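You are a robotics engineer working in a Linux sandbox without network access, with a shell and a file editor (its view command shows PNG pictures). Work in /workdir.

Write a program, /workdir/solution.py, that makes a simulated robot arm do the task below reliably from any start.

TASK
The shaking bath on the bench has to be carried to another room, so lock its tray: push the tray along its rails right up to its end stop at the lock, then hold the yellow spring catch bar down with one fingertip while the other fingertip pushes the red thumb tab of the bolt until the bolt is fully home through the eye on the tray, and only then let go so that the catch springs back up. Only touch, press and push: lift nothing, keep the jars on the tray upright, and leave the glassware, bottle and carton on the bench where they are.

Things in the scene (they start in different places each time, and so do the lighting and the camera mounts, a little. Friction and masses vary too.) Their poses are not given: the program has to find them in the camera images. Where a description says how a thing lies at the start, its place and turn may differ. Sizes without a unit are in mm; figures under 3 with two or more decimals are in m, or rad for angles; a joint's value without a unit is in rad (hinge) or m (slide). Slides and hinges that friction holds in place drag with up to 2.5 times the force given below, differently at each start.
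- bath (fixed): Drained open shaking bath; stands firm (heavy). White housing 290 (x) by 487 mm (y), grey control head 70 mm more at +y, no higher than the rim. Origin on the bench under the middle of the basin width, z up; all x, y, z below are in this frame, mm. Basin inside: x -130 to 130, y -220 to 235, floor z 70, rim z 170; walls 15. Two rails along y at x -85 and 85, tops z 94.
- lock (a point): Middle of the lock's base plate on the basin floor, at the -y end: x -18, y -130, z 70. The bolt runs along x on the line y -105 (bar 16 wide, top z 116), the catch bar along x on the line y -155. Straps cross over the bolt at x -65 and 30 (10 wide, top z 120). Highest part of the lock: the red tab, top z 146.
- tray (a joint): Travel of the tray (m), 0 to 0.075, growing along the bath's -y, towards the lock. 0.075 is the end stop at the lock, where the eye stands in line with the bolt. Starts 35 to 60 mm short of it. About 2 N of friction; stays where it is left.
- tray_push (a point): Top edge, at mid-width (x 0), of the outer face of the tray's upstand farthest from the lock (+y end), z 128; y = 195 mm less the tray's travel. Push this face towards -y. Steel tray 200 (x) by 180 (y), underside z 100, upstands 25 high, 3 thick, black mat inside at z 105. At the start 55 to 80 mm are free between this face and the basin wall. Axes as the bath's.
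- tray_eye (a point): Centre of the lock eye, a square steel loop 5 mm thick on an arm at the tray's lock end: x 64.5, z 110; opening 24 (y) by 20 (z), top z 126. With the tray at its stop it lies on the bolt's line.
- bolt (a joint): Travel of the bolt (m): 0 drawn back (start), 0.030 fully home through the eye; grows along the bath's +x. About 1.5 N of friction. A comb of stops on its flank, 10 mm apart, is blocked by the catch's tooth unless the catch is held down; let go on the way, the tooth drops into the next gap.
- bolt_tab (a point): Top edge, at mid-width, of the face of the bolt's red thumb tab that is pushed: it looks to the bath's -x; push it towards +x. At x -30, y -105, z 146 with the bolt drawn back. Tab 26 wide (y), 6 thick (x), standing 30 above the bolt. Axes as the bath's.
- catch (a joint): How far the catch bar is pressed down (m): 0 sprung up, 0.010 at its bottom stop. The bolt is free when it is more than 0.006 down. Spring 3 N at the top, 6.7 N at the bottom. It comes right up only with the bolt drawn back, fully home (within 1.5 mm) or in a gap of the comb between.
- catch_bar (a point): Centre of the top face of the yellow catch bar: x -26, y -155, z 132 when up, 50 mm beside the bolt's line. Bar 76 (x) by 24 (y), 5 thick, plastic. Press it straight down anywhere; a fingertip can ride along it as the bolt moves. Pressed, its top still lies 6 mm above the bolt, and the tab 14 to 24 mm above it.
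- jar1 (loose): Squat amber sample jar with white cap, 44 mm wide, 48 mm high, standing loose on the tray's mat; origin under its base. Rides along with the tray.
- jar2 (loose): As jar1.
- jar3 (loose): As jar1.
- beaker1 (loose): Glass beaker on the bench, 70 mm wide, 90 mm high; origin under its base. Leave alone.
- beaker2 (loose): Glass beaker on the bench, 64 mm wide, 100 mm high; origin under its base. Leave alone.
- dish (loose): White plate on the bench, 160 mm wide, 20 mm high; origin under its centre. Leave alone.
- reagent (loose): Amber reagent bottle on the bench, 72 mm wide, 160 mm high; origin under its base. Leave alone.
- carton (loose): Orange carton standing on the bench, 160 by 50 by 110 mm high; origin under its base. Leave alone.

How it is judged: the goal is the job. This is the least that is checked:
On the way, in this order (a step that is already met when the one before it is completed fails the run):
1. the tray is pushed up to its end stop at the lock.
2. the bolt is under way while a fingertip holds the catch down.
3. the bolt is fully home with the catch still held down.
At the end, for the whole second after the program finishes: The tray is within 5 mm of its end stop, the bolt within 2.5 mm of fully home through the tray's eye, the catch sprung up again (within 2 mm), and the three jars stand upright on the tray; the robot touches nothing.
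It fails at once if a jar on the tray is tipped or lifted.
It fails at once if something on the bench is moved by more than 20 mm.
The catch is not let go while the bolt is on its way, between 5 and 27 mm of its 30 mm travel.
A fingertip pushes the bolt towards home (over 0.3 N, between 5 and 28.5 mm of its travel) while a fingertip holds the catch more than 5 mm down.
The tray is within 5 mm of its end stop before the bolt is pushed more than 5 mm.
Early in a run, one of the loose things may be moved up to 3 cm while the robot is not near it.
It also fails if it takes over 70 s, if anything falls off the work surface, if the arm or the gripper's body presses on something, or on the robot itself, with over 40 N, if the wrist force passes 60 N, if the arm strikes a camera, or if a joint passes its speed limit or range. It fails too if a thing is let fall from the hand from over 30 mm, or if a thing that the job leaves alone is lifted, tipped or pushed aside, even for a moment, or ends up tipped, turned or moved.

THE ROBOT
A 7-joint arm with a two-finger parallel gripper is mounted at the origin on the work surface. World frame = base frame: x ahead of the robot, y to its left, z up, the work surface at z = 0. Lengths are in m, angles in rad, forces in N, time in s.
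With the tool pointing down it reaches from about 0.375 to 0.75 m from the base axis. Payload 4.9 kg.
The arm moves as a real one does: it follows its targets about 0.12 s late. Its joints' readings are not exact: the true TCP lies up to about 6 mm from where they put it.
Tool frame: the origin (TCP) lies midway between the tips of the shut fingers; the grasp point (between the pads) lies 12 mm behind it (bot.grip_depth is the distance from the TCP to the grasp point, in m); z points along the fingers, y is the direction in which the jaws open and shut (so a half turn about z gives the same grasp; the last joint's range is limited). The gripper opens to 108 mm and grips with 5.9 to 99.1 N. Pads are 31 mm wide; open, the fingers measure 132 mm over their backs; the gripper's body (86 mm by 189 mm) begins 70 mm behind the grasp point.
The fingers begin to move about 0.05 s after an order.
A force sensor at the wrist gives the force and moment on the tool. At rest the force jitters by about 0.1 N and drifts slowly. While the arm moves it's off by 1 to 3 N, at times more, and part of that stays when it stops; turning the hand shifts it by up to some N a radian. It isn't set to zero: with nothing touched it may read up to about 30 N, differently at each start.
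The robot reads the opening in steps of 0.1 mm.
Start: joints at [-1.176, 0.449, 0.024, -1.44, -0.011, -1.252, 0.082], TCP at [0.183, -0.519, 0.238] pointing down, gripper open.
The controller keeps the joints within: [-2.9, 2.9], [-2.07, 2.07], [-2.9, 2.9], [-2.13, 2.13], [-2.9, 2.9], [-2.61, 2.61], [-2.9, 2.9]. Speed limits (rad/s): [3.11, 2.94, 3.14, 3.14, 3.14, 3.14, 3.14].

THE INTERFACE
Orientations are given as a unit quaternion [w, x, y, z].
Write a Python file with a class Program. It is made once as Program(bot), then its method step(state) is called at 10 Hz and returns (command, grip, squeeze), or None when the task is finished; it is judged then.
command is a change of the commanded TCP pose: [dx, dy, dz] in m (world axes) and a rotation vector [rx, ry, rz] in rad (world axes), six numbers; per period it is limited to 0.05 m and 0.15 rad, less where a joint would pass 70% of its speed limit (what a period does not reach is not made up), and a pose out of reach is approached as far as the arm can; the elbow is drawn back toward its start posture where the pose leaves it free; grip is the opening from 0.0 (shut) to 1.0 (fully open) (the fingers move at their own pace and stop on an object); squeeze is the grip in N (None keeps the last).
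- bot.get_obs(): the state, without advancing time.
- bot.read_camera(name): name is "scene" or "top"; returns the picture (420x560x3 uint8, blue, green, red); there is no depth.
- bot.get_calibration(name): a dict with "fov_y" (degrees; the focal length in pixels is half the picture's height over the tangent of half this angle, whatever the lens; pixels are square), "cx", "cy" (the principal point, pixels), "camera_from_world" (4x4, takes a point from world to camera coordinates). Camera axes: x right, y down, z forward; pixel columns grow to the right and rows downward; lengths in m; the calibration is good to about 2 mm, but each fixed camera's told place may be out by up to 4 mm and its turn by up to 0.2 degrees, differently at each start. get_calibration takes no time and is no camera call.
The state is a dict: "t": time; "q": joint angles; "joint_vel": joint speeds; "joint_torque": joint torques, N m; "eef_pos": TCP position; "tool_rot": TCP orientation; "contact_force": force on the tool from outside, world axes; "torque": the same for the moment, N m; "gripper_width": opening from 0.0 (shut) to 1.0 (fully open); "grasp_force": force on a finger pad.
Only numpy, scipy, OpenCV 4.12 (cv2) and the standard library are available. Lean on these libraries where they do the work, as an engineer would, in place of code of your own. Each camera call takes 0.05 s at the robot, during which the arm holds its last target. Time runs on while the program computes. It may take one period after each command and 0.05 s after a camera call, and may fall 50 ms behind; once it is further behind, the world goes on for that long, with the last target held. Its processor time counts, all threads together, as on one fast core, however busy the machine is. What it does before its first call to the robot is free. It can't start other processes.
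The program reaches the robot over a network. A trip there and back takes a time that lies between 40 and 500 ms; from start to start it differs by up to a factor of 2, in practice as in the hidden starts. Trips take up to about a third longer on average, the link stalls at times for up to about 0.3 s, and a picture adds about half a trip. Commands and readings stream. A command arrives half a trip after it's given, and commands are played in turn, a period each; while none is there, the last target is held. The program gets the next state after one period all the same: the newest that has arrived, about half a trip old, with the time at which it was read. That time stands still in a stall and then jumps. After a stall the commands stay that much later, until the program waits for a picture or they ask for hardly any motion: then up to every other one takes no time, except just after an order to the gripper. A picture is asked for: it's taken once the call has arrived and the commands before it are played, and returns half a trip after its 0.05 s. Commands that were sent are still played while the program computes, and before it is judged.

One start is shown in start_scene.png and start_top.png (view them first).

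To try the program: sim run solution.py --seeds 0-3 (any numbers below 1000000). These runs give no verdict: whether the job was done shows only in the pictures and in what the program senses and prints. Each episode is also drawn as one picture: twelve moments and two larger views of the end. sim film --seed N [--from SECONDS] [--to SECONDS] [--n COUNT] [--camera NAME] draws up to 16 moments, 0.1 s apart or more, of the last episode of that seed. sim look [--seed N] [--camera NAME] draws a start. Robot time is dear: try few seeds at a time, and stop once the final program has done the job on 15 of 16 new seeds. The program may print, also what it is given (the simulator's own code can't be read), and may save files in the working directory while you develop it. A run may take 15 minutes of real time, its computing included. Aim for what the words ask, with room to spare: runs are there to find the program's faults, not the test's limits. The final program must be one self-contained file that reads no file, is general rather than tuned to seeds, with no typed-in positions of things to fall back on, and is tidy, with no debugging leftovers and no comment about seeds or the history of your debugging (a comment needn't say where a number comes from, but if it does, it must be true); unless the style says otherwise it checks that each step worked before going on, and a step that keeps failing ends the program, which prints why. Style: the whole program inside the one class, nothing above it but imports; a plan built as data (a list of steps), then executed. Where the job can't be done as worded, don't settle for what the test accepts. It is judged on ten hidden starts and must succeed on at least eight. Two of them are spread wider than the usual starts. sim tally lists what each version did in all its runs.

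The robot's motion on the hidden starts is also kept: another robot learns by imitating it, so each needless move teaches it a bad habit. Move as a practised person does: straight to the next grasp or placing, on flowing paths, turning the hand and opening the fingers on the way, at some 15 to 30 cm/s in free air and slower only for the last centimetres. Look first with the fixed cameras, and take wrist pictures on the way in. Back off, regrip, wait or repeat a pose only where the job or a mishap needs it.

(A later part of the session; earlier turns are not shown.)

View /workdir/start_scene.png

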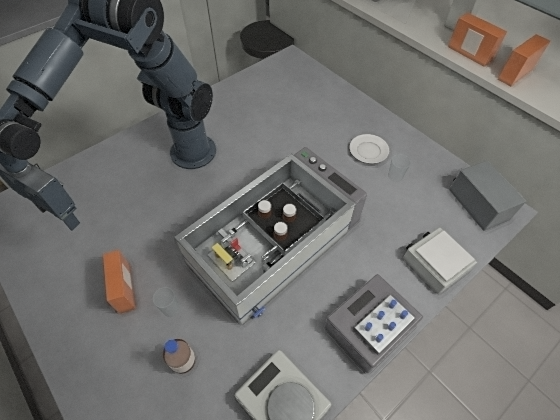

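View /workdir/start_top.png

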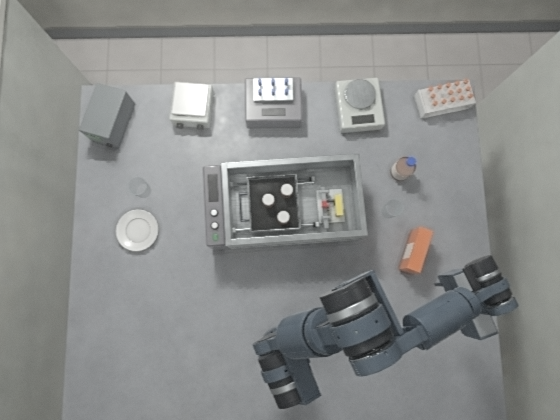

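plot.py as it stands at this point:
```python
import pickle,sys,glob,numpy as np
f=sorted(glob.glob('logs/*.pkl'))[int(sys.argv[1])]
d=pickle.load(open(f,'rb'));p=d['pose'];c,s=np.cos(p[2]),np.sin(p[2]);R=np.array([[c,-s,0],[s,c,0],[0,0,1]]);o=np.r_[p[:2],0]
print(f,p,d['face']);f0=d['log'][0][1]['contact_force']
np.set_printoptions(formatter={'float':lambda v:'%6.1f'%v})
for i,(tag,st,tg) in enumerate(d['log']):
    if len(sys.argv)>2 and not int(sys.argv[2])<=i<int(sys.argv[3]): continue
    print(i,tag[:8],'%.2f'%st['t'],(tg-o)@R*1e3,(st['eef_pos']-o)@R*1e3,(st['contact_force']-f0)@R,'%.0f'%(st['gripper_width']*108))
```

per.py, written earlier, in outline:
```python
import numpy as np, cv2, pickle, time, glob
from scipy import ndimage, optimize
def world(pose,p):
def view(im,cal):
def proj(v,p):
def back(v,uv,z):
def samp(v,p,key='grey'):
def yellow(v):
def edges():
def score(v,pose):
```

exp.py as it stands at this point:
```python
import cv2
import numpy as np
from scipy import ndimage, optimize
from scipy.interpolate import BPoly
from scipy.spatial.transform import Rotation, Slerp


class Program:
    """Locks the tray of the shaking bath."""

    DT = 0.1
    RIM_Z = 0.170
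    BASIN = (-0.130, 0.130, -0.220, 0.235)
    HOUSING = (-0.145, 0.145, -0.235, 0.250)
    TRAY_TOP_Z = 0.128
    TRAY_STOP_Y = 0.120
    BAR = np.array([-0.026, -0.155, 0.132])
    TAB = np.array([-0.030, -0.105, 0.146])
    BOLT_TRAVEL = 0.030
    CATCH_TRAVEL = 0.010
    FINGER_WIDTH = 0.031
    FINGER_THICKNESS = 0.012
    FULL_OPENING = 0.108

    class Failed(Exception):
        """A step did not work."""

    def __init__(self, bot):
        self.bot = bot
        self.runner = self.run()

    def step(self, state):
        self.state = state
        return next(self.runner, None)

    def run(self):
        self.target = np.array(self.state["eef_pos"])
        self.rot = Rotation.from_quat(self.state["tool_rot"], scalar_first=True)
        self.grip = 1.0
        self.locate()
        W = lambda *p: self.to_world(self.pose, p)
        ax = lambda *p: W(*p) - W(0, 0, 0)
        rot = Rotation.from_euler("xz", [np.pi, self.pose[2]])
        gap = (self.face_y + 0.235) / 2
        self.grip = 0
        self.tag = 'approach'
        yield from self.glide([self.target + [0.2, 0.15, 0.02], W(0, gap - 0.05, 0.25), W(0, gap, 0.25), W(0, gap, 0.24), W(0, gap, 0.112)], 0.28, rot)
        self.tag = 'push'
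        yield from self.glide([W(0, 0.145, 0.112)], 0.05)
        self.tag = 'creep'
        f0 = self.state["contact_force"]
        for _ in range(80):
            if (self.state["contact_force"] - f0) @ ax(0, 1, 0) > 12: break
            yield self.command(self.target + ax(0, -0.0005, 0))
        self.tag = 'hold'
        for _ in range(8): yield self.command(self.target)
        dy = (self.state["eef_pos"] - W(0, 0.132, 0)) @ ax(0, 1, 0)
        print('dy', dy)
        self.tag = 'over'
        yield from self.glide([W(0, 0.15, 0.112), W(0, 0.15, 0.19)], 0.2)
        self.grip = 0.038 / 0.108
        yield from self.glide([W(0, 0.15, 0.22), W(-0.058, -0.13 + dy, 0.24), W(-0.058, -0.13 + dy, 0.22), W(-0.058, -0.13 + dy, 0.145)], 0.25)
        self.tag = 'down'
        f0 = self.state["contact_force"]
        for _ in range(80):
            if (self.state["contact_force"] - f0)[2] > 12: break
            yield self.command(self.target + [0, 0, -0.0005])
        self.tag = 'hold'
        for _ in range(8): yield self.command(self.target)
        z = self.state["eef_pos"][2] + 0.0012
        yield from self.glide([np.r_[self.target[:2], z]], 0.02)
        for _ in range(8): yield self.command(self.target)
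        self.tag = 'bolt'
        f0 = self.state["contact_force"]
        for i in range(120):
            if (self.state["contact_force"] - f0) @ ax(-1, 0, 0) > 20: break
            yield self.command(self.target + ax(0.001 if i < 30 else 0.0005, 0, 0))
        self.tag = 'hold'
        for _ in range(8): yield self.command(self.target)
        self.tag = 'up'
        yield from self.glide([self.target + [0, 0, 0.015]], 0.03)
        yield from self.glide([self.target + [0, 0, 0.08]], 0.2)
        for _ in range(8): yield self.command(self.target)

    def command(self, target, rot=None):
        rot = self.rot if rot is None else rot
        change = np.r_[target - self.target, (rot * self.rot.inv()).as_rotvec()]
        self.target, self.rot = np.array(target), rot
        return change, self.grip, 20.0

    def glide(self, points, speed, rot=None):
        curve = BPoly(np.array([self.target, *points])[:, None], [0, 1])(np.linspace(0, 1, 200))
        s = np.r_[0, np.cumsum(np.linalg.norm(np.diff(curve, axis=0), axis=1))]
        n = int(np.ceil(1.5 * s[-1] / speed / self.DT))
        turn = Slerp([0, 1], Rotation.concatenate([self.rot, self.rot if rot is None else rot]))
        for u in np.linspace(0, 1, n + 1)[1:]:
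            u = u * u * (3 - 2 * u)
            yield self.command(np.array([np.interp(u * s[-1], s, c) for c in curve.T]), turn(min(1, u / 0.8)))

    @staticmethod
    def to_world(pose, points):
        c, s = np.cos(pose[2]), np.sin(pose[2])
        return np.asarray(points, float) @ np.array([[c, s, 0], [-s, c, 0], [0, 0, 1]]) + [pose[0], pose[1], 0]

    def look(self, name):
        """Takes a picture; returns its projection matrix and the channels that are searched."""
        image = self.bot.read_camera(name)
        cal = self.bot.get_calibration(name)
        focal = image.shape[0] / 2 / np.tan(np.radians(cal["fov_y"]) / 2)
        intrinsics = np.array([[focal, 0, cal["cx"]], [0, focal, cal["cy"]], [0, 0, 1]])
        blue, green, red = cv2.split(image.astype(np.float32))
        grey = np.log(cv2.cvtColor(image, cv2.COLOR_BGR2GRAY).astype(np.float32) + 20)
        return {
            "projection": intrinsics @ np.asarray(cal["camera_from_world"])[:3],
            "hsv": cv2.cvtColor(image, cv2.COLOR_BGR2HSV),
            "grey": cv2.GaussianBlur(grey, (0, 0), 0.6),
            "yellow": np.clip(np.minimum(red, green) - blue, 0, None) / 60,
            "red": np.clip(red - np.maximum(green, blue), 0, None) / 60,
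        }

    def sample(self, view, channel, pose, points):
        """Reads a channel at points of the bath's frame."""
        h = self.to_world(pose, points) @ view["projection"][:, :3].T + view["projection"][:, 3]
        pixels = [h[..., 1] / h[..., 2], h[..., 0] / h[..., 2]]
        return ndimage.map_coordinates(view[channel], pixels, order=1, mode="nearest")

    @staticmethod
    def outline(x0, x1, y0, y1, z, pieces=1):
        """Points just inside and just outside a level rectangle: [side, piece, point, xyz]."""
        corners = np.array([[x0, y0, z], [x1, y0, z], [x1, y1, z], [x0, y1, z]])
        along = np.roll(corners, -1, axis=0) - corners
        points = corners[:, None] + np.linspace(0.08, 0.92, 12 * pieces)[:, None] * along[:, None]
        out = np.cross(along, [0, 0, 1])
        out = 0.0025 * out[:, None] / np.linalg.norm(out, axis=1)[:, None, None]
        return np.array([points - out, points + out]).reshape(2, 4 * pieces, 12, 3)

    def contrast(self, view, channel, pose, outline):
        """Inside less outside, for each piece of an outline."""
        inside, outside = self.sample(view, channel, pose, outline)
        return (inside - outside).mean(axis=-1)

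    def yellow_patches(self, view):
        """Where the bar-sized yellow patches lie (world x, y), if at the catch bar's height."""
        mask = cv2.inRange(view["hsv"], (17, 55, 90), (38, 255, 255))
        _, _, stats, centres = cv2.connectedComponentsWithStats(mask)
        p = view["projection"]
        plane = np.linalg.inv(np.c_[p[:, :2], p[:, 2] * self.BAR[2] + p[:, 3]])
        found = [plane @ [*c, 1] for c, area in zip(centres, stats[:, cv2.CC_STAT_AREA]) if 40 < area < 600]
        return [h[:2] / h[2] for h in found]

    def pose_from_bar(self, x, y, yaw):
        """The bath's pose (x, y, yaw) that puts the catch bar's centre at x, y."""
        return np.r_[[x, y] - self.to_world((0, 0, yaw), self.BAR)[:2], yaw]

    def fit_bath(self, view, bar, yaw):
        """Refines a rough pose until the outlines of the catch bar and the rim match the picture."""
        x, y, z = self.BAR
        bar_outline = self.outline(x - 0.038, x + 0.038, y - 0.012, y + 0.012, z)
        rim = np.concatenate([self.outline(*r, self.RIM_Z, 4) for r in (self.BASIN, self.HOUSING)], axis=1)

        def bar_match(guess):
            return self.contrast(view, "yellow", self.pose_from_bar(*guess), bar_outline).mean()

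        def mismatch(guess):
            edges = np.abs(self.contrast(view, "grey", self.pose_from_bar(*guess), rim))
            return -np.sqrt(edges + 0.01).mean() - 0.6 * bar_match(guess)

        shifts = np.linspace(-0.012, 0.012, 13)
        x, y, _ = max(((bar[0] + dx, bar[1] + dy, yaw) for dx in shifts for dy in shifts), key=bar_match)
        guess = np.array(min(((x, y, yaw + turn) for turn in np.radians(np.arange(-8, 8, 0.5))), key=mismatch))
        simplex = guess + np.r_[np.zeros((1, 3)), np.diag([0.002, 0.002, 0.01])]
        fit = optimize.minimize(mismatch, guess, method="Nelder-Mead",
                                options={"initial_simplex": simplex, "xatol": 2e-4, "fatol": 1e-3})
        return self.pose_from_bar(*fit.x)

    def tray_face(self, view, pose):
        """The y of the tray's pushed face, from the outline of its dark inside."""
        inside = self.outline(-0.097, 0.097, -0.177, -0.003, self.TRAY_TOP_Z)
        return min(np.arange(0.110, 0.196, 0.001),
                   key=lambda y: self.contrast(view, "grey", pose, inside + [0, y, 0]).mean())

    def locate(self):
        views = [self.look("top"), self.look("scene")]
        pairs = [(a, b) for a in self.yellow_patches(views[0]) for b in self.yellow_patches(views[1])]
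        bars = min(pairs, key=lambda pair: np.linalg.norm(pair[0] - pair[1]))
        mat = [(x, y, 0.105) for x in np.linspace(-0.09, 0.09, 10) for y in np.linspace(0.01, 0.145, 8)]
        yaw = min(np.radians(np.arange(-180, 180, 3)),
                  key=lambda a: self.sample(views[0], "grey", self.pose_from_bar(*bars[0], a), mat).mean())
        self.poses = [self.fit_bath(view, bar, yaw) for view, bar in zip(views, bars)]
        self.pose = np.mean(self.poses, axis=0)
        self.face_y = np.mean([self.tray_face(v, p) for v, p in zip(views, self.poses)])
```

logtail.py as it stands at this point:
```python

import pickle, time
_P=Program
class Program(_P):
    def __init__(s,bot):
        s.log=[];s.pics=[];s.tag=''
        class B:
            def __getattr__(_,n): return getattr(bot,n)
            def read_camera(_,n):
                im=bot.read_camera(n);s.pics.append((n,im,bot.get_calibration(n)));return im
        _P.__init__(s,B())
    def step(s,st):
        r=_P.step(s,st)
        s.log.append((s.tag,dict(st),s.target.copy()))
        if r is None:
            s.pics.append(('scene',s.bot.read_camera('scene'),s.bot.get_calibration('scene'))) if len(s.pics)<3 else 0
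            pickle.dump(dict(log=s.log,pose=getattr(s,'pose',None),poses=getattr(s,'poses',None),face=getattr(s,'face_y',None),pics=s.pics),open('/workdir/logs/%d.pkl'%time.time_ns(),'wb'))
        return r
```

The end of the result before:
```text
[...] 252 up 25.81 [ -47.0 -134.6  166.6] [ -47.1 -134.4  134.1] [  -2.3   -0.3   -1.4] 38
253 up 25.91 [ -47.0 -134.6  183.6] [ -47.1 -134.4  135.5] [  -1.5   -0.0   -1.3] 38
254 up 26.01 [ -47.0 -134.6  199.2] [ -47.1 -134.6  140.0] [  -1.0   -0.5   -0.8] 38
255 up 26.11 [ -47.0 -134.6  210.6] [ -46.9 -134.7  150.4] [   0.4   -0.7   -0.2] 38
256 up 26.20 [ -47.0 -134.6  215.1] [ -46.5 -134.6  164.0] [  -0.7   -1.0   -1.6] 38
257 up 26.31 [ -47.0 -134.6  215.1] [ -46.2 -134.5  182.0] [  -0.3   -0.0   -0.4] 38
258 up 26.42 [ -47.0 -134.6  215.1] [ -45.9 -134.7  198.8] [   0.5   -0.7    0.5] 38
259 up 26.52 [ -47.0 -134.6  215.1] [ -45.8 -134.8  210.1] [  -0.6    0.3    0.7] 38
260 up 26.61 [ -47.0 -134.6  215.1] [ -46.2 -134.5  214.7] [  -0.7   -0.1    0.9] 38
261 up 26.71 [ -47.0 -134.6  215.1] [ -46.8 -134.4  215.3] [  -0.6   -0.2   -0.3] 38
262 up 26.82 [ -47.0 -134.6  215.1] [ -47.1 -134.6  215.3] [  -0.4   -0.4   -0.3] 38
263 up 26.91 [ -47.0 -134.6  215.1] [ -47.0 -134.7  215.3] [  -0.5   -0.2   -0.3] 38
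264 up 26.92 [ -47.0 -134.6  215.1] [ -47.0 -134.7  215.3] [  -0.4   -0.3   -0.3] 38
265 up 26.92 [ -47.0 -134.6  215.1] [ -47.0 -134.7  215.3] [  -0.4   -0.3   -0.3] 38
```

```bash
cd /workdir; python3 - <<'E'
e=open('exp.py').read()
vision=e[e.index("    def look(self, name):"):e.index("    def locate(self):")]
head='''import cv2
import numpy as np
from scipy import ndimage, optimize
from scipy.spatial.transform import Rotation, Slerp


class Program:
    """Locks the shaking bath: tray to its stop, catch down, bolt home, let go.

    The fixed cameras give the bath's pose; touch gives the last millimetres. Readings come late,
    so near a contact the commanded position may lead the measured one by a set distance only,
    which bounds the force whatever the delay. Lengths in m, forces in N, points in the bath's frame.
    """

    # The bath.
    RIM_Z = 0.170
    BASIN = (-0.130, 0.130, -0.220, 0.235)
    HOUSING = (-0.145, 0.145, -0.235, 0.250)
    TRAY_TOP_Z = 0.128
    TRAY_STOP_Y = 0.120
    BAR = np.array([-0.026, -0.155, 0.132])
    TAB = np.array([-0.030, -0.105, 0.146])
    BOLT_TRAVEL = 0.030
    CATCH_SPRING = ([0, 0.0004, 0.010, 0.012], [0, 3.0, 6.7, 60.0])  # depths, forces; ends in the stop

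    # The hand.
    FINGER_WIDTH = 0.031
    FINGER_THICKNESS = 0.012
    FULL_OPENING = 0.108
    SQUEEZE = 20.0

    # The motion.
    PERIOD = 0.1
    FREE_SPEED = 0.28
    ACCELERATION = 0.55
    PROBE_SPEED = 0.013
    TRANSIT_Z = 0.240   # clears the rim and everything on the bench
    HOP_Z = 0.195       # clears the jars and the lock
    CATCH_DEPTH = 0.0082  # between freeing the bolt and the bottom stop, where the fingertip would bind
    DOUBT = 0.011       # how far a contact may lie from where the cameras put it
    ATTEMPTS = 3

    class Failed(Exception):
        """A step did not work; the message says why."""

    def __init__(self, bot):
        self.bot = bot
        self.runner = self.run()

    def step(self, state):
        self.state = state
        return next(self.runner, None)

    # ---------------------------------------------------------------- the plan

    def make_plan(self):
        """The steps. A step that fails runs its 'recover', then the plan resumes at its 'resume'."""
        gap_y = (self.face_y + self.BASIN[3]) / 2
        push_z = self.TRAY_TOP_Z - 0.015
        tray_end_y = self.TRAY_STOP_Y + self.FINGER_THICKNESS
        lock_y = (self.BAR[1] + self.TAB[1]) / 2
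        behind_tab_x = self.TAB[0] - self.FINGER_WIDTH / 2 - 0.015
        bolt_end_x = self.TAB[0] - self.FINGER_WIDTH / 2 + self.BOLT_TRAVEL
        straddle = (self.TAB[1] - self.BAR[1] - self.FINGER_THICKNESS) / self.FULL_OPENING
        return [
            {"name": "reach behind the tray", "do": self.reach_tray,
             "with": {"gap_y": gap_y, "z": push_z, "end_speed": 0.05}},
            {"name": "push the tray to its stop", "do": self.push_tray,
             "with": {"end_y": tray_end_y, "speed": 0.06, "lead": 0.007, "force": 9.5},
             "recover": self.withdraw, "resume": "reach behind the tray"},
            {"name": "reach over the lock", "do": self.reach_lock,
             "with": {"x": behind_tab_x, "y": lock_y, "grip": straddle}},
            {"name": "press the catch down", "do": self.press_catch,
             "recover": self.withdraw, "resume": "reach over the lock"},
            {"name": "push the bolt home", "do": self.push_bolt,
             "with": {"end_x": bolt_end_x, "speed": 0.025, "lead": 0.010, "force": 16.0},
             "recover": self.reseat_on_catch, "resume": "push the bolt home"},
            {"name": "let go", "do": self.withdraw},
            {"name": "see that it is locked", "do": self.inspect_lock, "resume": "reach over the lock"},
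        ]

    def run(self):
        self.target = np.array(self.state["eef_pos"])
        self.rotation = Rotation.from_quat(self.state["tool_rot"], scalar_first=True)
        self.grip = self.state["gripper_width"]
        self.speed = 0.0
        for _ in range(self.ATTEMPTS):
            try:
                self.locate_bath()
                break
            except self.Failed as why:
                print(f"Could not find the bath: {why}")
        else:
            return
        yield from self.execute(self.make_plan())

    def execute(self, plan):
        names = [step["name"] for step in plan]
        failures = dict.fromkeys(names, 0)
        index = 0
        while index < len(plan):
            step = plan[index]
            try:
                yield from step["do"](**step.get("with", {}))
                index += 1
            except self.Failed as why:
                print(f"Could not {step['name']}: {why}")
                failures[step["name"]] += 1
                if failures[step["name"]] == self.ATTEMPTS or "resume" not in step:
                    print("Giving up: the bath is not locked.")
                    yield from self.withdraw()
                    return
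                if "recover" in step:
                    yield from step["recover"]()
                index = names.index(step["resume"])
        print("The tray is locked.")

    # ---------------------------------------------------------------- the steps

    def reach_tray(self, gap_y, z, end_speed):
        """Shuts the fingers on the way and lowers them between the tray and the basin wall."""
        self.grip = 0.0
        above = np.array([0, gap_y, self.TRANSIT_Z])
        route = [(above, 0.08), ((0, gap_y, z), 0.012), ((0, gap_y - 0.012, z), 0)]
        middle = self.to_world(self.pose, (self.commanded() + above) / 2)
        radius = np.hypot(*middle[:2])
        if radius < 0.48 and np.linalg.norm(above - self.commanded()) > 0.3:  # keep off the arm's base
            route.insert(0, (self.to_bath(middle * [0.48 / radius, 0.48 / radius, 1]), 0.3))
        yield from self.glide(route, end_speed, Rotation.from_euler("xz", [np.pi, self.pose[2]]))

    def push_tray(self, end_y, speed, lead, force):
        """Pushes until the stop is felt, and corrects the bath's y by where it was met."""
        self.zero_force = self.state["contact_force"]
        miss = yield from self.push(np.array([0, -1.0, 0]), -end_y, speed, lead, force)
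        if miss < -self.DOUBT:
            raise self.Failed(f"it jams {-miss * 1000:.0f} mm short of the stop")
        self.pose[:2] = self.to_world(self.pose, (0, -miss, 0))[:2]

    def reach_lock(self, x, y, grip):
        """Hops over the jars to stand one finger above the catch and the other behind the tab."""
        route = [*self.way_up(), ((x, y, self.HOP_Z), 0.04), ((x, y, self.BAR[2] + 0.009), 0)]
        yield from self.glide(route, self.PROBE_SPEED, grip=grip)

    def press_catch(self):
        """Comes down until the catch is CATCH_DEPTH below the height at which it was first felt."""
        heights, forces = [], []
        for _ in range(80):
            height = self.measured()[2]
            if height < self.BAR[2] + 0.025:
                heights.append(height)
                forces.append(self.state["contact_force"])
            top, self.zero_force = self.fit_catch(heights, forces) if heights else (self.BAR[2], None)
            if top < self.BAR[2] - self.DOUBT:
                raise self.Failed("no spring was felt")
            if top - height > self.CATCH_DEPTH - 0.0015 and heights:
                if top > self.BAR[2] + self.DOUBT:
                    raise self.Failed("a finger landed on something higher than the catch")
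                if self.force()[2] > 3.5:
                    yield self.move(np.r_[self.commanded()[:2], top - self.CATCH_DEPTH])
                    self.catch_top = top
                    return
            x, y, z = self.commanded()
            floor = min(top, self.BAR[2] + self.DOUBT) - self.CATCH_DEPTH
            yield self.move((x, y, max(z - self.PROBE_SPEED * self.PERIOD, floor)))
        raise self.Failed("the spring does not push back as it should")

    def fit_catch(self, heights, forces):
        """Matches the spring's curve to the readings: the height of the bar's top, the sensor's zero.

        While nothing has been touched, the top comes out as the lowest height reached.
        """
        heights, forces = np.array(heights), np.array(forces)
        tops = np.arange(heights.min() - 0.0002, heights.max() + 0.0001, 0.0002)
        rest = forces[:, 2] - np.interp(tops[:, None] - heights, *self.CATCH_SPRING)
        misfit = rest.var(axis=1) * len(heights)
        weights = np.exp((misfit.min() - misfit) / 2)
        top = np.average(tops, weights=weights)
        return top, forces[heights >= min(top, heights.max())].mean(axis=0)

    def push_bolt(self, end_x, speed, lead, force):
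        """Slides along the pressed catch, driving the tab, until the bolt's stop is felt."""
        miss = yield from self.push(np.array([1.0, 0, 0]), end_x, speed, lead, force)
        if miss < -self.DOUBT:
            raise self.Failed(f"it jams {-miss * 1000:.0f} mm short of home")

    def reseat_on_catch(self):
        """Eases off the tab and, still holding the catch, presses less if it binds, or else more."""
        x, y, z = self.commanded()
        z += 0.0012 if self.force()[2] > 9.0 else -0.0012
        yield from self.glide([((self.measured()[0], y, z), 0)])
        yield from self.settle()

    def withdraw(self):
        yield from self.glide(self.way_up(self.TRANSIT_Z))

    def inspect_lock(self):
        """Compares a new picture with the first: the tab has moved home and the catch is back up."""
        view, pose = self.look("scene"), self.scene_pose
        self.seen = self.read_lock(view, pose) - self.first_lock
        yield from ()

    # ---------------------------------------------------------------- moving

    @staticmethod
    def to_world(pose, points):
        c, s = np.cos(pose[2]), np.sin(pose[2])
        return np.asarray(points, float) @ np.array([[c, s, 0], [-s, c, 0], [0, 0, 1]]) + [*pose[:2], 0]

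    def to_bath(self, point):
        return self.to_world((0, 0, -self.pose[2]), point - np.r_[self.pose[:2], 0])

    def commanded(self):
        return self.to_bath(self.target)

    def measured(self):
        return self.to_bath(self.state["eef_pos"])

    def force(self):
        return self.to_world((0, 0, -self.pose[2]), self.state["contact_force"] - self.zero_force)

    def move(self, point, rotation=None):
        """The command that takes the target to a point, and the hand to a rotation."""
        target = self.to_world(self.pose, point)
        rotation = self.rotation if rotation is None else rotation
        change = np.r_[target - self.target, (rotation * self.rotation.inv()).as_rotvec()]
        self.target, self.rotation = target, rotation
        return change, self.grip, self.SQUEEZE

    def settle(self):
        """Holds the target until the readings have caught up with it."""
        for _ in range(15):
            if np.linalg.norm(self.measured() - self.commanded()) < 0.003:
                return
            yield self.move(self.commanded())

    def way_up(self, z=HOP_Z):
        """Route corners that take the load off whatever the fingers lean on, then rise to z."""
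        here, lean = self.commanded(), (self.commanded() - self.measured()) * [1, 1, 0]
        size = np.linalg.norm(lean)
        if here[2] > self.RIM_Z or size < 0.003:
            return [((*here[:2], max(z, here[2])), 0.04)]
        clear = here - lean * (1 + 0.004 / size)
        return [(clear + [0, 0, 0.004], 0.008), ((*clear[:2], z), 0.04)]

    def glide(self, route, end_speed=0.0, rotation=None, grip=None):
        """Follows a route of (point, corner radius) in one flowing move.

        The hand turns over the first two thirds of it; the fingers take up 'grip' above the rim.
        """
        path = self.round_corners(self.commanded(), route)
        times = self.time_path(path, end_speed)
        periods = max(1, int(np.ceil(times[-1] / self.PERIOD)))
        turn = Slerp([0, 1], Rotation.concatenate([self.rotation, self.rotation if rotation is None else rotation]))
        for share in np.linspace(0, 1, periods + 1)[1:]:
            point = np.array([np.interp(share * times[-1], times, axis) for axis in path.T])
            if grip is not None and point[2] > self.RIM_Z:
                self.grip = grip
            yield self.move(point, turn((1 - np.cos(np.pi * min(1.0, 1.5 * share))) / 2))

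    @staticmethod
    def round_corners(start, route):
        """The route as points about 1 mm apart, with each corner replaced by a parabola."""
        corners = np.array([start, *(point for point, _ in route)])
        u = np.linspace(0, 1, 200)[:, None]
        pieces = [corners[:1]]
        for before, corner, after, (_, radius) in zip(corners, corners[1:], corners[2:], route):
            legs = np.array([before, after]) - corner
            a, b = legs * np.minimum(0.5, radius / (np.linalg.norm(legs, axis=1) + 1e-9))[:, None]
            pieces.append(corner + (1 - u) ** 2 * a + u ** 2 * b)
        points = np.concatenate([*pieces, corners[-1:]])
        length = np.r_[0, np.cumsum(np.linalg.norm(np.diff(points, axis=0), axis=1))]
        even = np.linspace(0, length[-1], int(length[-1] / 0.001) + 3)
        return np.transpose([np.interp(even, length, axis) for axis in points.T])

    def time_path(self, path, end_speed):
        """When each point is passed, within the limits on speed and acceleration."""
        spacing = max(np.linalg.norm(np.diff(path, axis=0), axis=1).mean(), 1e-6)
        bend = np.linalg.norm(np.diff(path, 2, axis=0), axis=1) / spacing ** 2
        squared = np.r_[0, np.minimum(self.FREE_SPEED ** 2, self.ACCELERATION / (bend + 1e-9)), end_speed ** 2]
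        ramp = 2 * self.ACCELERATION * spacing * np.arange(len(path))
        squared = np.minimum.accumulate(squared - ramp) + ramp
        squared = np.minimum.accumulate((squared + ramp)[::-1])[::-1] - ramp
        speeds = np.sqrt(np.maximum(squared, 0))
        return np.r_[0, np.cumsum(2 * spacing / (speeds[:-1] + speeds[1:]))]

    def push(self, direction, end, speed, lead, force):
        """Pushes along a direction until stopped with 'force'; returns how far past 'end' that was."""
        last_time, last_reached = self.state["t"], -np.inf
        for _ in range(150):
            reached, elapsed = self.measured() @ direction, self.state["t"] - last_time
            resistance = -self.force() @ direction
            if elapsed > 0.05:
                if resistance > force and (reached - last_reached) / elapsed < 0.003:
                    return reached - end
                last_time, last_reached = self.state["t"], reached
            if reached > end + self.DOUBT:
                raise self.Failed("no stop was felt")
            ahead = self.commanded() @ direction
            room = max(reached + lead, end - self.DOUBT + lead / 2) - ahead
            advance = np.clip(0.4 * room, 0.0002, speed * self.PERIOD) if resistance < force else 0.0
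            yield self.move(self.commanded() + advance * direction)
        raise self.Failed("it takes too long")

    # ---------------------------------------------------------------- seeing

    def locate_bath(self):
        """Finds the bath's pose and the tray's place on its rails, from both cameras."""
        views = [self.look("top"), self.look("scene")]
        pairs = [(a, b) for a in self.yellow_patches(views[0]) for b in self.yellow_patches(views[1])
                 if np.linalg.norm(a - b) < 0.04]
        if not pairs:
            raise self.Failed("the yellow catch bar is not seen by both cameras")
        bars = min(pairs, key=lambda pair: np.linalg.norm(pair[0] - pair[1]))
        mat = [(x, y, 0.105) for x in np.linspace(-0.09, 0.09, 10) for y in np.linspace(0.01, 0.145, 8)]
        yaw = min(np.radians(np.arange(-180, 180, 3)),
                  key=lambda a: self.sample(views[0], "grey", self.pose_from_bar(*bars[0], a), mat).mean())
        poses = [self.fit_bath(view, bar, yaw) for view, bar in zip(views, bars)]
        if np.linalg.norm(poses[0][:2] - poses[1][:2]) > 0.02 or abs(poses[0][2] - poses[1][2]) > 0.05:
            raise self.Failed("the two cameras disagree on its pose")
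        self.pose = np.mean(poses, axis=0)
        self.face_y = np.mean([self.tray_face(view, pose) for view, pose in zip(views, poses)])
        self.scene_pose = poses[1]
        self.first_lock = self.read_lock(views[1], poses[1])

    def read_lock(self, view, pose):
        return np.zeros(2)

'''
open('solution.py','w').write(head+vision.rstrip()+'\n')
E
cat > logtail.py <<'E'

import pickle, time
_P=Program
class Program(_P):
    def __init__(s,bot):
        s.log=[];s.pics=[];s.tag='';s.p0=None
        class B:
            def __getattr__(_,n): return getattr(bot,n)
            def read_camera(_,n):
                im=bot.read_camera(n);s.pics.append((n,im,bot.get_calibration(n)));return im
        _P.__init__(s,B())
    def make_plan(s):
        plan=_P.make_plan(s);s.p0=s.pose.copy()
        def wrap(f):
            def g(**k):
                s.tag=f.__name__
                return f(**k)
            return g
        for st in plan: st['do']=wrap(st['do'])
        return plan
    def step(s,st):
        r=_P.step(s,st)
        s.log.append((s.tag,dict(st),s.target.copy()))
        if r is None:
            k=time.time_ns();print('log',k)
            pickle.dump(dict(log=s.log,pose=s.p0,scene_pose=getattr(s,'scene_pose',None),top=getattr(s,'catch_top',None),seen=getattr(s,'seen',None),face=getattr(s,'face_y',None),pics=s.pics),open('/workdir/logs/%d.pkl'%k,'wb'))
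        return r
E
cat solution.py logtail.py > dev.py; sim run dev.py --seeds 0; python3 plot.py -1 25 400
```

```text
seed 0: ran (16.94 s, 0.06 s of it while the program computed)
  peaks (forces smoothed over 0.04 s; joint_speed as a share of its limit): {'wrist_N': 37.8, 'joint_speed': 0.18}
  printed:
    The tray is locked.
    log 1799214450929052943
seed 0 drawn, picture: /workdir/pics/film_14_0.png
1 run
logs/1799214450929052943.pkl [ 0.49582387 -0.00425505 -0.34377693] 0.15950000000000003
25 reach_tr 3.12 [   3.8   46.4  239.6] [   4.4  -66.0  240.7] [  -0.4   -0.1   -0.4] 0
26 reach_tr 3.21 [   3.1   74.2  239.7] [   4.9  -42.8  240.8] [  -0.5   -1.4   -0.0] 0
27 reach_tr 3.32 [   2.4  102.1  239.8] [   4.8  -12.6  240.9] [   1.3   -1.8   -0.2] 0
28 reach_tr 3.42 [   1.7  129.9  239.4] [   4.2   15.3  241.1] [  -1.7   -1.2    0.8] 0
29 reach_tr 3.52 [   1.1  153.6  235.6] [   3.4   45.4  241.2] [   0.3   -0.1   -1.0] 0
30 reach_tr 3.62 [   0.7  171.6  228.0] [   2.7   71.0  241.3] [  -0.8   -0.8   -1.3] 0
31 reach_tr 3.73 [   0.3  184.4  217.2] [   1.9  101.1  241.4] [  -1.5   -0.9    0.2] 0
32 reach_tr 3.82 [   0.1  192.8  203.0] [   1.2  126.4  240.7] [   0.9    0.6    0.2] 0
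33 reach_tr 3.92 [   0.0  196.9  184.6] [   0.3  150.8  237.1] [  -0.1    0.6   -0.6] 0
34 reach_tr 4.03 [   0.0  197.3  161.6] [  -1.2  171.4  229.1] [  -1.4    1.2    0.6] 0
35 reach_tr 4.12 [   0.0  197.3  141.0] [  -1.1  184.3  218.2] [  -0.0   -0.7    0.1] 0
36 reach_tr 4.22 [   0.0  197.3  125.8] [  -0.1  192.4  204.0] [   0.4   -0.6    1.1] 0
37 reach_tr 4.32 [  -0.0  195.9  116.3] [   0.3  196.5  187.3] [  -0.4    0.4    0.8] 0
38 reach_tr 4.42 [  -0.0  191.8  113.1] [   0.1  197.6  165.9] [  -1.7   -0.0    0.2] 0
39 reach_tr 4.52 [  -0.0  185.3  113.0] [  -0.1  197.2  145.4] [  -0.3   -0.0   -1.2] 0
40 push_tra 4.62 [   0.0  179.3  113.0] [  -0.1  196.6  129.3] [  -0.4   -0.4   -0.8] 0
41 push_tra 4.71 [   0.0  173.3  113.0] [  -0.1  195.3  119.5] [  -0.5   -0.4   -0.5] 0
42 push_tra 4.83 [   0.0  167.3  113.0] [  -0.2  191.3  114.2] [  -0.1    0.0   -0.9] 0
43 push_tra 4.92 [   0.0  161.3  113.0] [  -0.3  186.2  113.2] [  -0.2    0.2   -0.1] 0
44 push_tra 5.03 [   0.0  155.3  113.0] [  -0.0  179.6  113.6] [  -0.2   -0.1   -0.3] 0
45 push_tra 5.12 [   0.0  149.3  113.0] [   0.2  174.0  113.8] [  -1.0   -0.3   -0.3] 0
46 push_tra 5.21 [   0.0  145.4  113.0] [   0.2  168.5  113.7] [  -0.1   -0.7   -0.4] 0
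47 push_tra 5.32 [   0.0  143.0  113.0] [   0.2  163.7  113.7] [  -0.2    6.1   -1.4] 0
48 push_tra 5.42 [   0.0  141.6  113.0] [   0.2  157.8  113.7] [  -0.8    5.5   -0.1] 0
49 push_tra 5.52 [   0.0  140.8  113.0] [   0.2  151.7  113.7] [  -0.7    4.1    0.4] 0
50 push_tra 5.62 [  -0.0  140.3  113.0] [   0.2  146.7  113.7] [  -0.8    4.6    0.7] 0
51 push_tra 5.72 [  -0.0  138.8  113.0] [   0.3  143.6  113.7] [  -1.0    4.4    3.4] 0
52 push_tra 5.81 [  -0.0  137.2  113.0] [   0.3  141.9  113.7] [  -2.0    4.8    4.6] 0
53 push_tra 5.92 [  -0.0  135.9  113.0] [   0.3  140.9  113.7] [  -1.3    4.8    3.7] 0
54 push_tra 6.02 [  -0.0  134.9  113.0] [   0.3  140.3  113.7] [  -0.8    5.3    1.8] 0
55 push_tra 6.12 [  -0.0  133.8  113.0] [   0.3  139.1  113.6] [  -1.1    5.2    4.4] 0
56 push_tra 6.22 [  -0.0  132.5  113.0] [   0.3  137.5  113.5] [  -0.9    4.4    4.5] 0
57 push_tra 6.32 [  -0.0  131.2  113.0] [   0.4  136.2  113.4] [  -0.8    4.6    4.7] 0
58 push_tra 6.42 [  -0.0  129.9  113.0] [   0.3  135.0  113.5] [  -0.5    4.9    4.3] 0
59 push_tra 6.52 [  -0.0  128.7  113.0] [   0.3  133.9  113.5] [  -0.1    4.6    4.5] 0
60 push_tra 6.62 [  -0.0  127.4  113.0] [   0.3  132.5  113.4] [  -0.0    4.9    4.7] 0
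61 push_tra 6.70 [  -0.0  126.3  113.0] [   0.3  131.6  113.5] [   0.6    5.2    4.7] 0
62 push_tra 6.82 [  -0.0  125.0  113.0] [   0.3  130.1  113.5] [   0.3    4.9    4.4] 0
63 push_tra 6.92 [  -0.0  123.7  113.0] [   0.3  128.7  113.4] [  -0.1    5.1    4.9] 0
64 push_tra 7.02 [  -0.0  122.5  113.0] [   0.4  127.6  113.5] [   0.2    4.8    4.6] 0
65 reach_lo 7.12 [   0.2  124.8  114.0] [   0.4  127.4  113.5] [  -0.2    9.3    4.2] 0
66 reach_lo 7.22 [   0.5  129.6  117.3] [   0.4  127.4  113.6] [  -0.3   12.6    3.6] 0
67 reach_lo 7.32 [   0.7  131.4  125.2] [   0.3  127.4  113.6] [  -0.1   16.0    2.8] 0
68 reach_lo 7.42 [   0.7  131.4  138.5] [   0.3  127.4  113.6] [   2.2   17.2   -2.1] 0
69 reach_lo 7.51 [   0.7  131.4  156.6] [   0.1  127.4  114.1] [   2.8   10.1   -8.0] 0
70 reach_lo 7.62 [   0.1  129.1  172.7] [  -0.9  127.4  117.2] [  -0.6   -0.3   -1.1] 0
71 reach_lo 7.72 [  -1.2  123.1  183.7] [  -0.4  128.7  123.9] [  -0.6    0.2   -1.4] 0
72 reach_lo 7.83 [  -3.4  113.5  190.9] [   0.1  129.9  138.2] [  -0.4    0.7   -1.2] 0
73 reach_lo 7.92 [  -6.7   99.3  194.7] [   0.4  130.1  155.4] [  -1.1    1.2    1.0] 4
74 reach_lo 8.02 [ -11.2   79.7  195.0] [  -0.0  128.7  170.1] [  -0.4   -0.3    0.1] 15
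75 reach_lo 8.10 [ -16.9   55.2  195.0] [  -1.0  124.6  180.4] [  -0.3    0.6    0.9] 26
76 reach_lo 8.21 [ -22.9   29.0  195.0] [  -2.7  115.3  189.5] [  -1.5    0.9    1.1] 36
77 reach_lo 8.32 [ -28.9    2.7  195.0] [  -6.9   98.5  194.0] [   0.2   -0.9    1.1] 38
78 reach_lo 8.43 [ -35.0  -23.5  195.0] [ -11.5   79.0  194.9] [  -0.3    0.1    0.8] 38
79 reach_lo 8.53 [ -41.0  -49.8  195.0] [ -16.9   55.2  195.1] [  -1.0    1.4   -0.8] 38
80 reach_lo 8.62 [ -47.0  -75.8  195.0] [ -22.8   29.2  195.4] [   0.2   -1.7   -1.0] 38
81 reach_lo 8.72 [ -52.1  -98.0  195.0] [ -28.8    2.9  195.6] [   0.7    0.4    1.0] 38
82 reach_lo 8.82 [ -56.0 -115.1  192.7] [ -34.3  -21.1  195.6] [  -0.5    0.3   -1.3] 38
83 reach_lo 8.91 [ -58.6 -126.4  187.1] [ -39.9  -45.1  195.6] [  -0.3   -1.0    0.3] 38
84 reach_lo 9.03 [ -60.0 -132.6  178.9] [ -46.9  -74.9  195.7] [  -0.4   -0.9    1.1] 38
85 reach_lo 9.12 [ -60.5 -134.6  167.3] [ -51.6  -95.5  195.4] [  -1.0   -1.6    0.9] 38
86 reach_lo 9.22 [ -60.5 -134.6  153.7] [ -55.9 -114.5  193.1] [  -1.0   -1.2   -0.5] 38
87 reach_lo 9.32 [ -60.5 -134.6  144.8] [ -58.4 -125.3  188.5] [  -0.6   -0.9    0.0] 38
88 reach_lo 9.42 [ -60.5 -134.6  141.0] [ -59.6 -131.7  180.7] [  -0.5   -1.0    1.2] 38
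89 press_ca 9.45 [ -60.5 -134.6  139.7] [ -59.8 -132.8  177.2] [  -0.4   -0.5    1.2] 38
90 press_ca 9.61 [ -60.5 -134.6  138.4] [ -60.7 -134.6  157.5] [   0.9   -0.3    0.9] 38
91 press_ca 9.72 [ -60.5 -134.6  137.1] [ -61.3 -135.1  146.8] [  -1.0   -0.6   -1.2] 38
92 press_ca 9.82 [ -60.5 -134.6  135.8] [ -61.0 -134.9  142.1] [  -0.2   -0.1   -0.5] 38
93 press_ca 9.93 [ -60.5 -134.6  134.5] [ -60.5 -134.7  140.4] [  -0.4   -0.1    0.1] 38
94 press_ca 10.00 [ -60.5 -134.6  133.2] [ -60.3 -134.6  139.6] [  -0.5   -0.2    0.1] 38
95 press_ca 10.12 [ -60.5 -134.6  131.9] [ -60.3 -134.6  138.0] [  -0.1   -0.0   -0.1] 38
96 press_ca 10.21 [ -60.5 -134.6  130.6] [ -60.4 -134.6  136.7] [  -0.8   -0.1   -0.0] 38
97 press_ca 10.32 [ -60.5 -134.6  129.3] [ -60.4 -134.7  135.1] [  -0.3   -0.5    0.1] 38
98 press_ca 10.43 [ -60.5 -134.6  128.0] [ -60.5 -134.7  133.7] [  -0.3   -0.1    0.2] 38
99 press_ca 10.52 [ -60.5 -134.6  126.7] [ -60.5 -134.7  132.4] [  -0.5   -0.2    0.1] 38
100 press_ca 10.60 [ -60.5 -134.6  125.4] [ -60.5 -134.7  131.3] [  -0.2   -0.2    0.3] 38
101 press_ca 10.72 [ -60.5 -134.6  124.1] [ -60.5 -134.7  129.7] [  -0.5   -0.5    3.0] 38
102 press_ca 10.82 [ -60.5 -134.6  122.8] [ -60.5 -134.7  128.6] [  -1.2   -0.5    3.3] 38
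103 press_ca 10.92 [ -60.5 -134.6  122.5] [ -60.5 -134.7  127.3] [  -0.9    0.0    3.6] 38
104 press_ca 11.03 [ -60.5 -134.6  122.5] [ -60.5 -134.7  125.9] [  -1.2   -0.3    4.2] 38
105 press_ca 11.12 [ -60.5 -134.6  122.5] [ -60.5 -134.7  124.7] [  -1.6   -0.7    4.3] 38
106 press_ca 11.22 [ -60.5 -134.6  122.5] [ -60.5 -134.7  123.4] [  -1.4   -0.2    4.6] 38
107 push_bol 11.32 [ -58.0 -134.6  122.5] [ -60.5 -134.7  123.0] [  -1.7   -0.7    4.8] 38
108 push_bol 11.43 [ -55.5 -134.6  122.5] [ -60.5 -134.7  122.9] [  -1.7   -1.0    4.9] 38
109 push_bol 11.52 [ -53.0 -134.6  122.5] [ -60.5 -134.7  122.9] [  -1.8   -1.2    4.9] 38
110 push_bol 11.62 [ -50.5 -134.6  122.5] [ -60.5 -134.7  122.7] [  -2.5   -1.0    5.0] 38
111 push_bol 11.72 [ -48.0 -134.6  122.5] [ -60.1 -134.8  122.4] [  -5.8   -0.1    5.2] 38
112 push_bol 11.82 [ -45.5 -134.6  122.5] [ -57.6 -134.8  122.2] [  -5.8   -0.6    5.4] 38
113 push_bol 11.92 [ -43.0 -134.6  122.5] [ -55.3 -134.8  122.2] [  -5.0   -0.2    5.5] 38
114 push_bol 12.00 [ -40.5 -134.6  122.5] [ -53.3 -134.8  122.2] [  -5.3   -0.6    4.8] 38
115 push_bol 12.12 [ -38.0 -134.6  122.5] [ -50.4 -134.8  122.2] [  -5.3   -0.4    5.4] 38
116 push_bol 12.22 [ -35.5 -134.6  122.5] [ -47.7 -134.7  122.2] [  -5.7   -0.3    5.4] 38
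117 push_bol 12.32 [ -33.0 -134.6  122.5] [ -46.3 -134.8  122.1] [  -9.0    0.2    8.0] 38
118 push_bol 12.42 [ -30.5 -134.6  122.5] [ -43.8 -134.7  122.1] [  -9.4    0.0    7.3] 38
119 push_bol 12.53 [ -28.0 -134.6  122.5] [ -41.2 -134.7  122.1] [  -8.9    0.0    7.5] 38
120 push_bol 12.62 [ -25.5 -134.6  122.5] [ -38.9 -134.7  122.0] [  -8.9   -0.5    7.8] 38
121 push_bol 12.72 [ -23.9 -134.6  122.5] [ -36.4 -134.7  122.0] [  -8.8   -0.6    7.2] 38
122 push_bol 12.82 [ -22.9 -134.6  122.5] [ -33.7 -134.6  122.0] [  -8.6   -0.2    7.3] 38
123 push_bol 12.91 [ -22.4 -134.6  122.5] [ -31.6 -134.6  122.0] [  -8.6   -0.4    7.0] 38
124 push_bol 13.03 [ -20.9 -134.6  122.5] [ -28.8 -134.6  122.0] [  -8.2   -0.6    7.6] 38
125 push_bol 13.12 [ -19.4 -134.6  122.5] [ -27.2 -134.6  122.0] [  -8.7    0.1    8.0] 38
126 push_bol 13.22 [ -18.1 -134.6  122.5] [ -26.1 -134.5  122.0] [  -8.6   -0.1    7.8] 38
127 push_bol 13.32 [ -17.0 -134.6  122.5] [ -25.4 -134.6  122.0] [  -8.6   -0.4    6.7] 38
128 push_bol 13.41 [ -15.9 -134.6  122.5] [ -24.3 -134.5  122.0] [  -8.8   -0.1    6.4] 38
129 push_bol 13.53 [ -14.6 -134.6  122.5] [ -22.6 -134.5  122.0] [  -9.0    0.2    6.9] 38
130 push_bol 13.62 [ -13.3 -134.6  122.5] [ -21.4 -134.5  122.0] [  -8.8    0.1    6.8] 38
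131 push_bol 13.72 [ -12.0 -134.6  122.5] [ -20.1 -134.5  122.0] [  -8.9   -0.0    6.8] 38
132 push_bol 13.82 [ -10.8 -134.6  122.5] [ -19.0 -134.5  122.0] [  -8.8   -0.0    6.6] 38
133 push_bol 13.92 [  -9.6 -134.6  122.5] [ -17.9 -134.5  122.0] [ -10.4   -0.1    7.7] 38
134 push_bol 14.02 [  -8.9 -134.6  122.5] [ -17.8 -134.5  121.9] [ -15.4    0.8   13.5] 38
135 withdraw 14.12 [ -11.4 -134.6  123.2] [ -17.8 -134.5  121.9] [ -19.6    1.1   17.5] 38
136 withdraw 14.21 [ -17.7 -134.5  125.6] [ -17.7 -134.6  121.9] [ -23.5    1.5   21.2] 38
137 withdraw 14.32 [ -21.4 -134.5  130.9] [ -17.7 -134.6  121.9] [ -27.8    1.8   25.3] 38
138 withdraw 14.43 [ -21.8 -134.5  141.1] [ -17.7 -134.6  121.9] [ -28.0    2.0   25.5] 38
139 withdraw 14.52 [ -21.8 -134.5  156.4] [ -17.8 -134.5  122.1] [ -14.7    0.3    7.6] 38
140 withdraw 14.62 [ -21.8 -134.5  176.8] [ -18.0 -134.5  124.7] [   1.5   -1.5    3.1] 38
141 withdraw 14.72 [ -21.8 -134.5  199.4] [ -19.5 -134.3  130.7] [  -0.2   -0.7   -0.5] 38
142 withdraw 14.82 [ -21.8 -134.5  217.1] [ -22.9 -134.4  141.2] [  -1.8   -0.2   -0.7] 38
143 withdraw 14.92 [ -21.8 -134.5  229.8] [ -22.6 -134.3  154.9] [  -0.4   -1.1   -1.7] 38
144 withdraw 15.02 [ -21.8 -134.5  237.4] [ -22.4 -134.3  174.1] [  -0.7   -1.4   -1.8] 38
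145 withdraw 15.12 [ -21.8 -134.5  240.0] [ -21.9 -134.5  197.4] [  -1.1   -0.0    0.2] 38
146 inspect_ 15.22 [ -21.8 -134.5  240.0] [ -21.6 -134.6  214.3] [  -0.2   -0.1    0.1] 38
```

View /workdir/pics/film_14_0.png

```bash
cd /workdir; cat > fin.py <<'E'
import pickle,sys,glob,numpy as np,cv2
from per import view,proj,world
T=[]
for f in sorted(glob.glob('logs/*.pkl'))[-int(sys.argv[1]):]:
    d=pickle.load(open(f,'rb'));row=[]
    for n,im,cal in (d['pics'][1],d['pics'][-1]):
        v=view(im,cal);u=proj(v,world(d['pose'],[0,-.11,.12])).astype(int)
        row.append(cv2.resize(im[u[1]-35:u[1]+35,u[0]-40:u[0]+40],None,fx=6,fy=6,interpolation=cv2.INTER_CUBIC))
    T.append(np.hstack(row))
if len(T)%2:T.append(T[0]*0)
cv2.imwrite('b.png',np.vstack([np.hstack(T[k:k+2]) for k in range(0,len(T),2)]))
E
python3 fin.py 1
```

View /workdir/b.png

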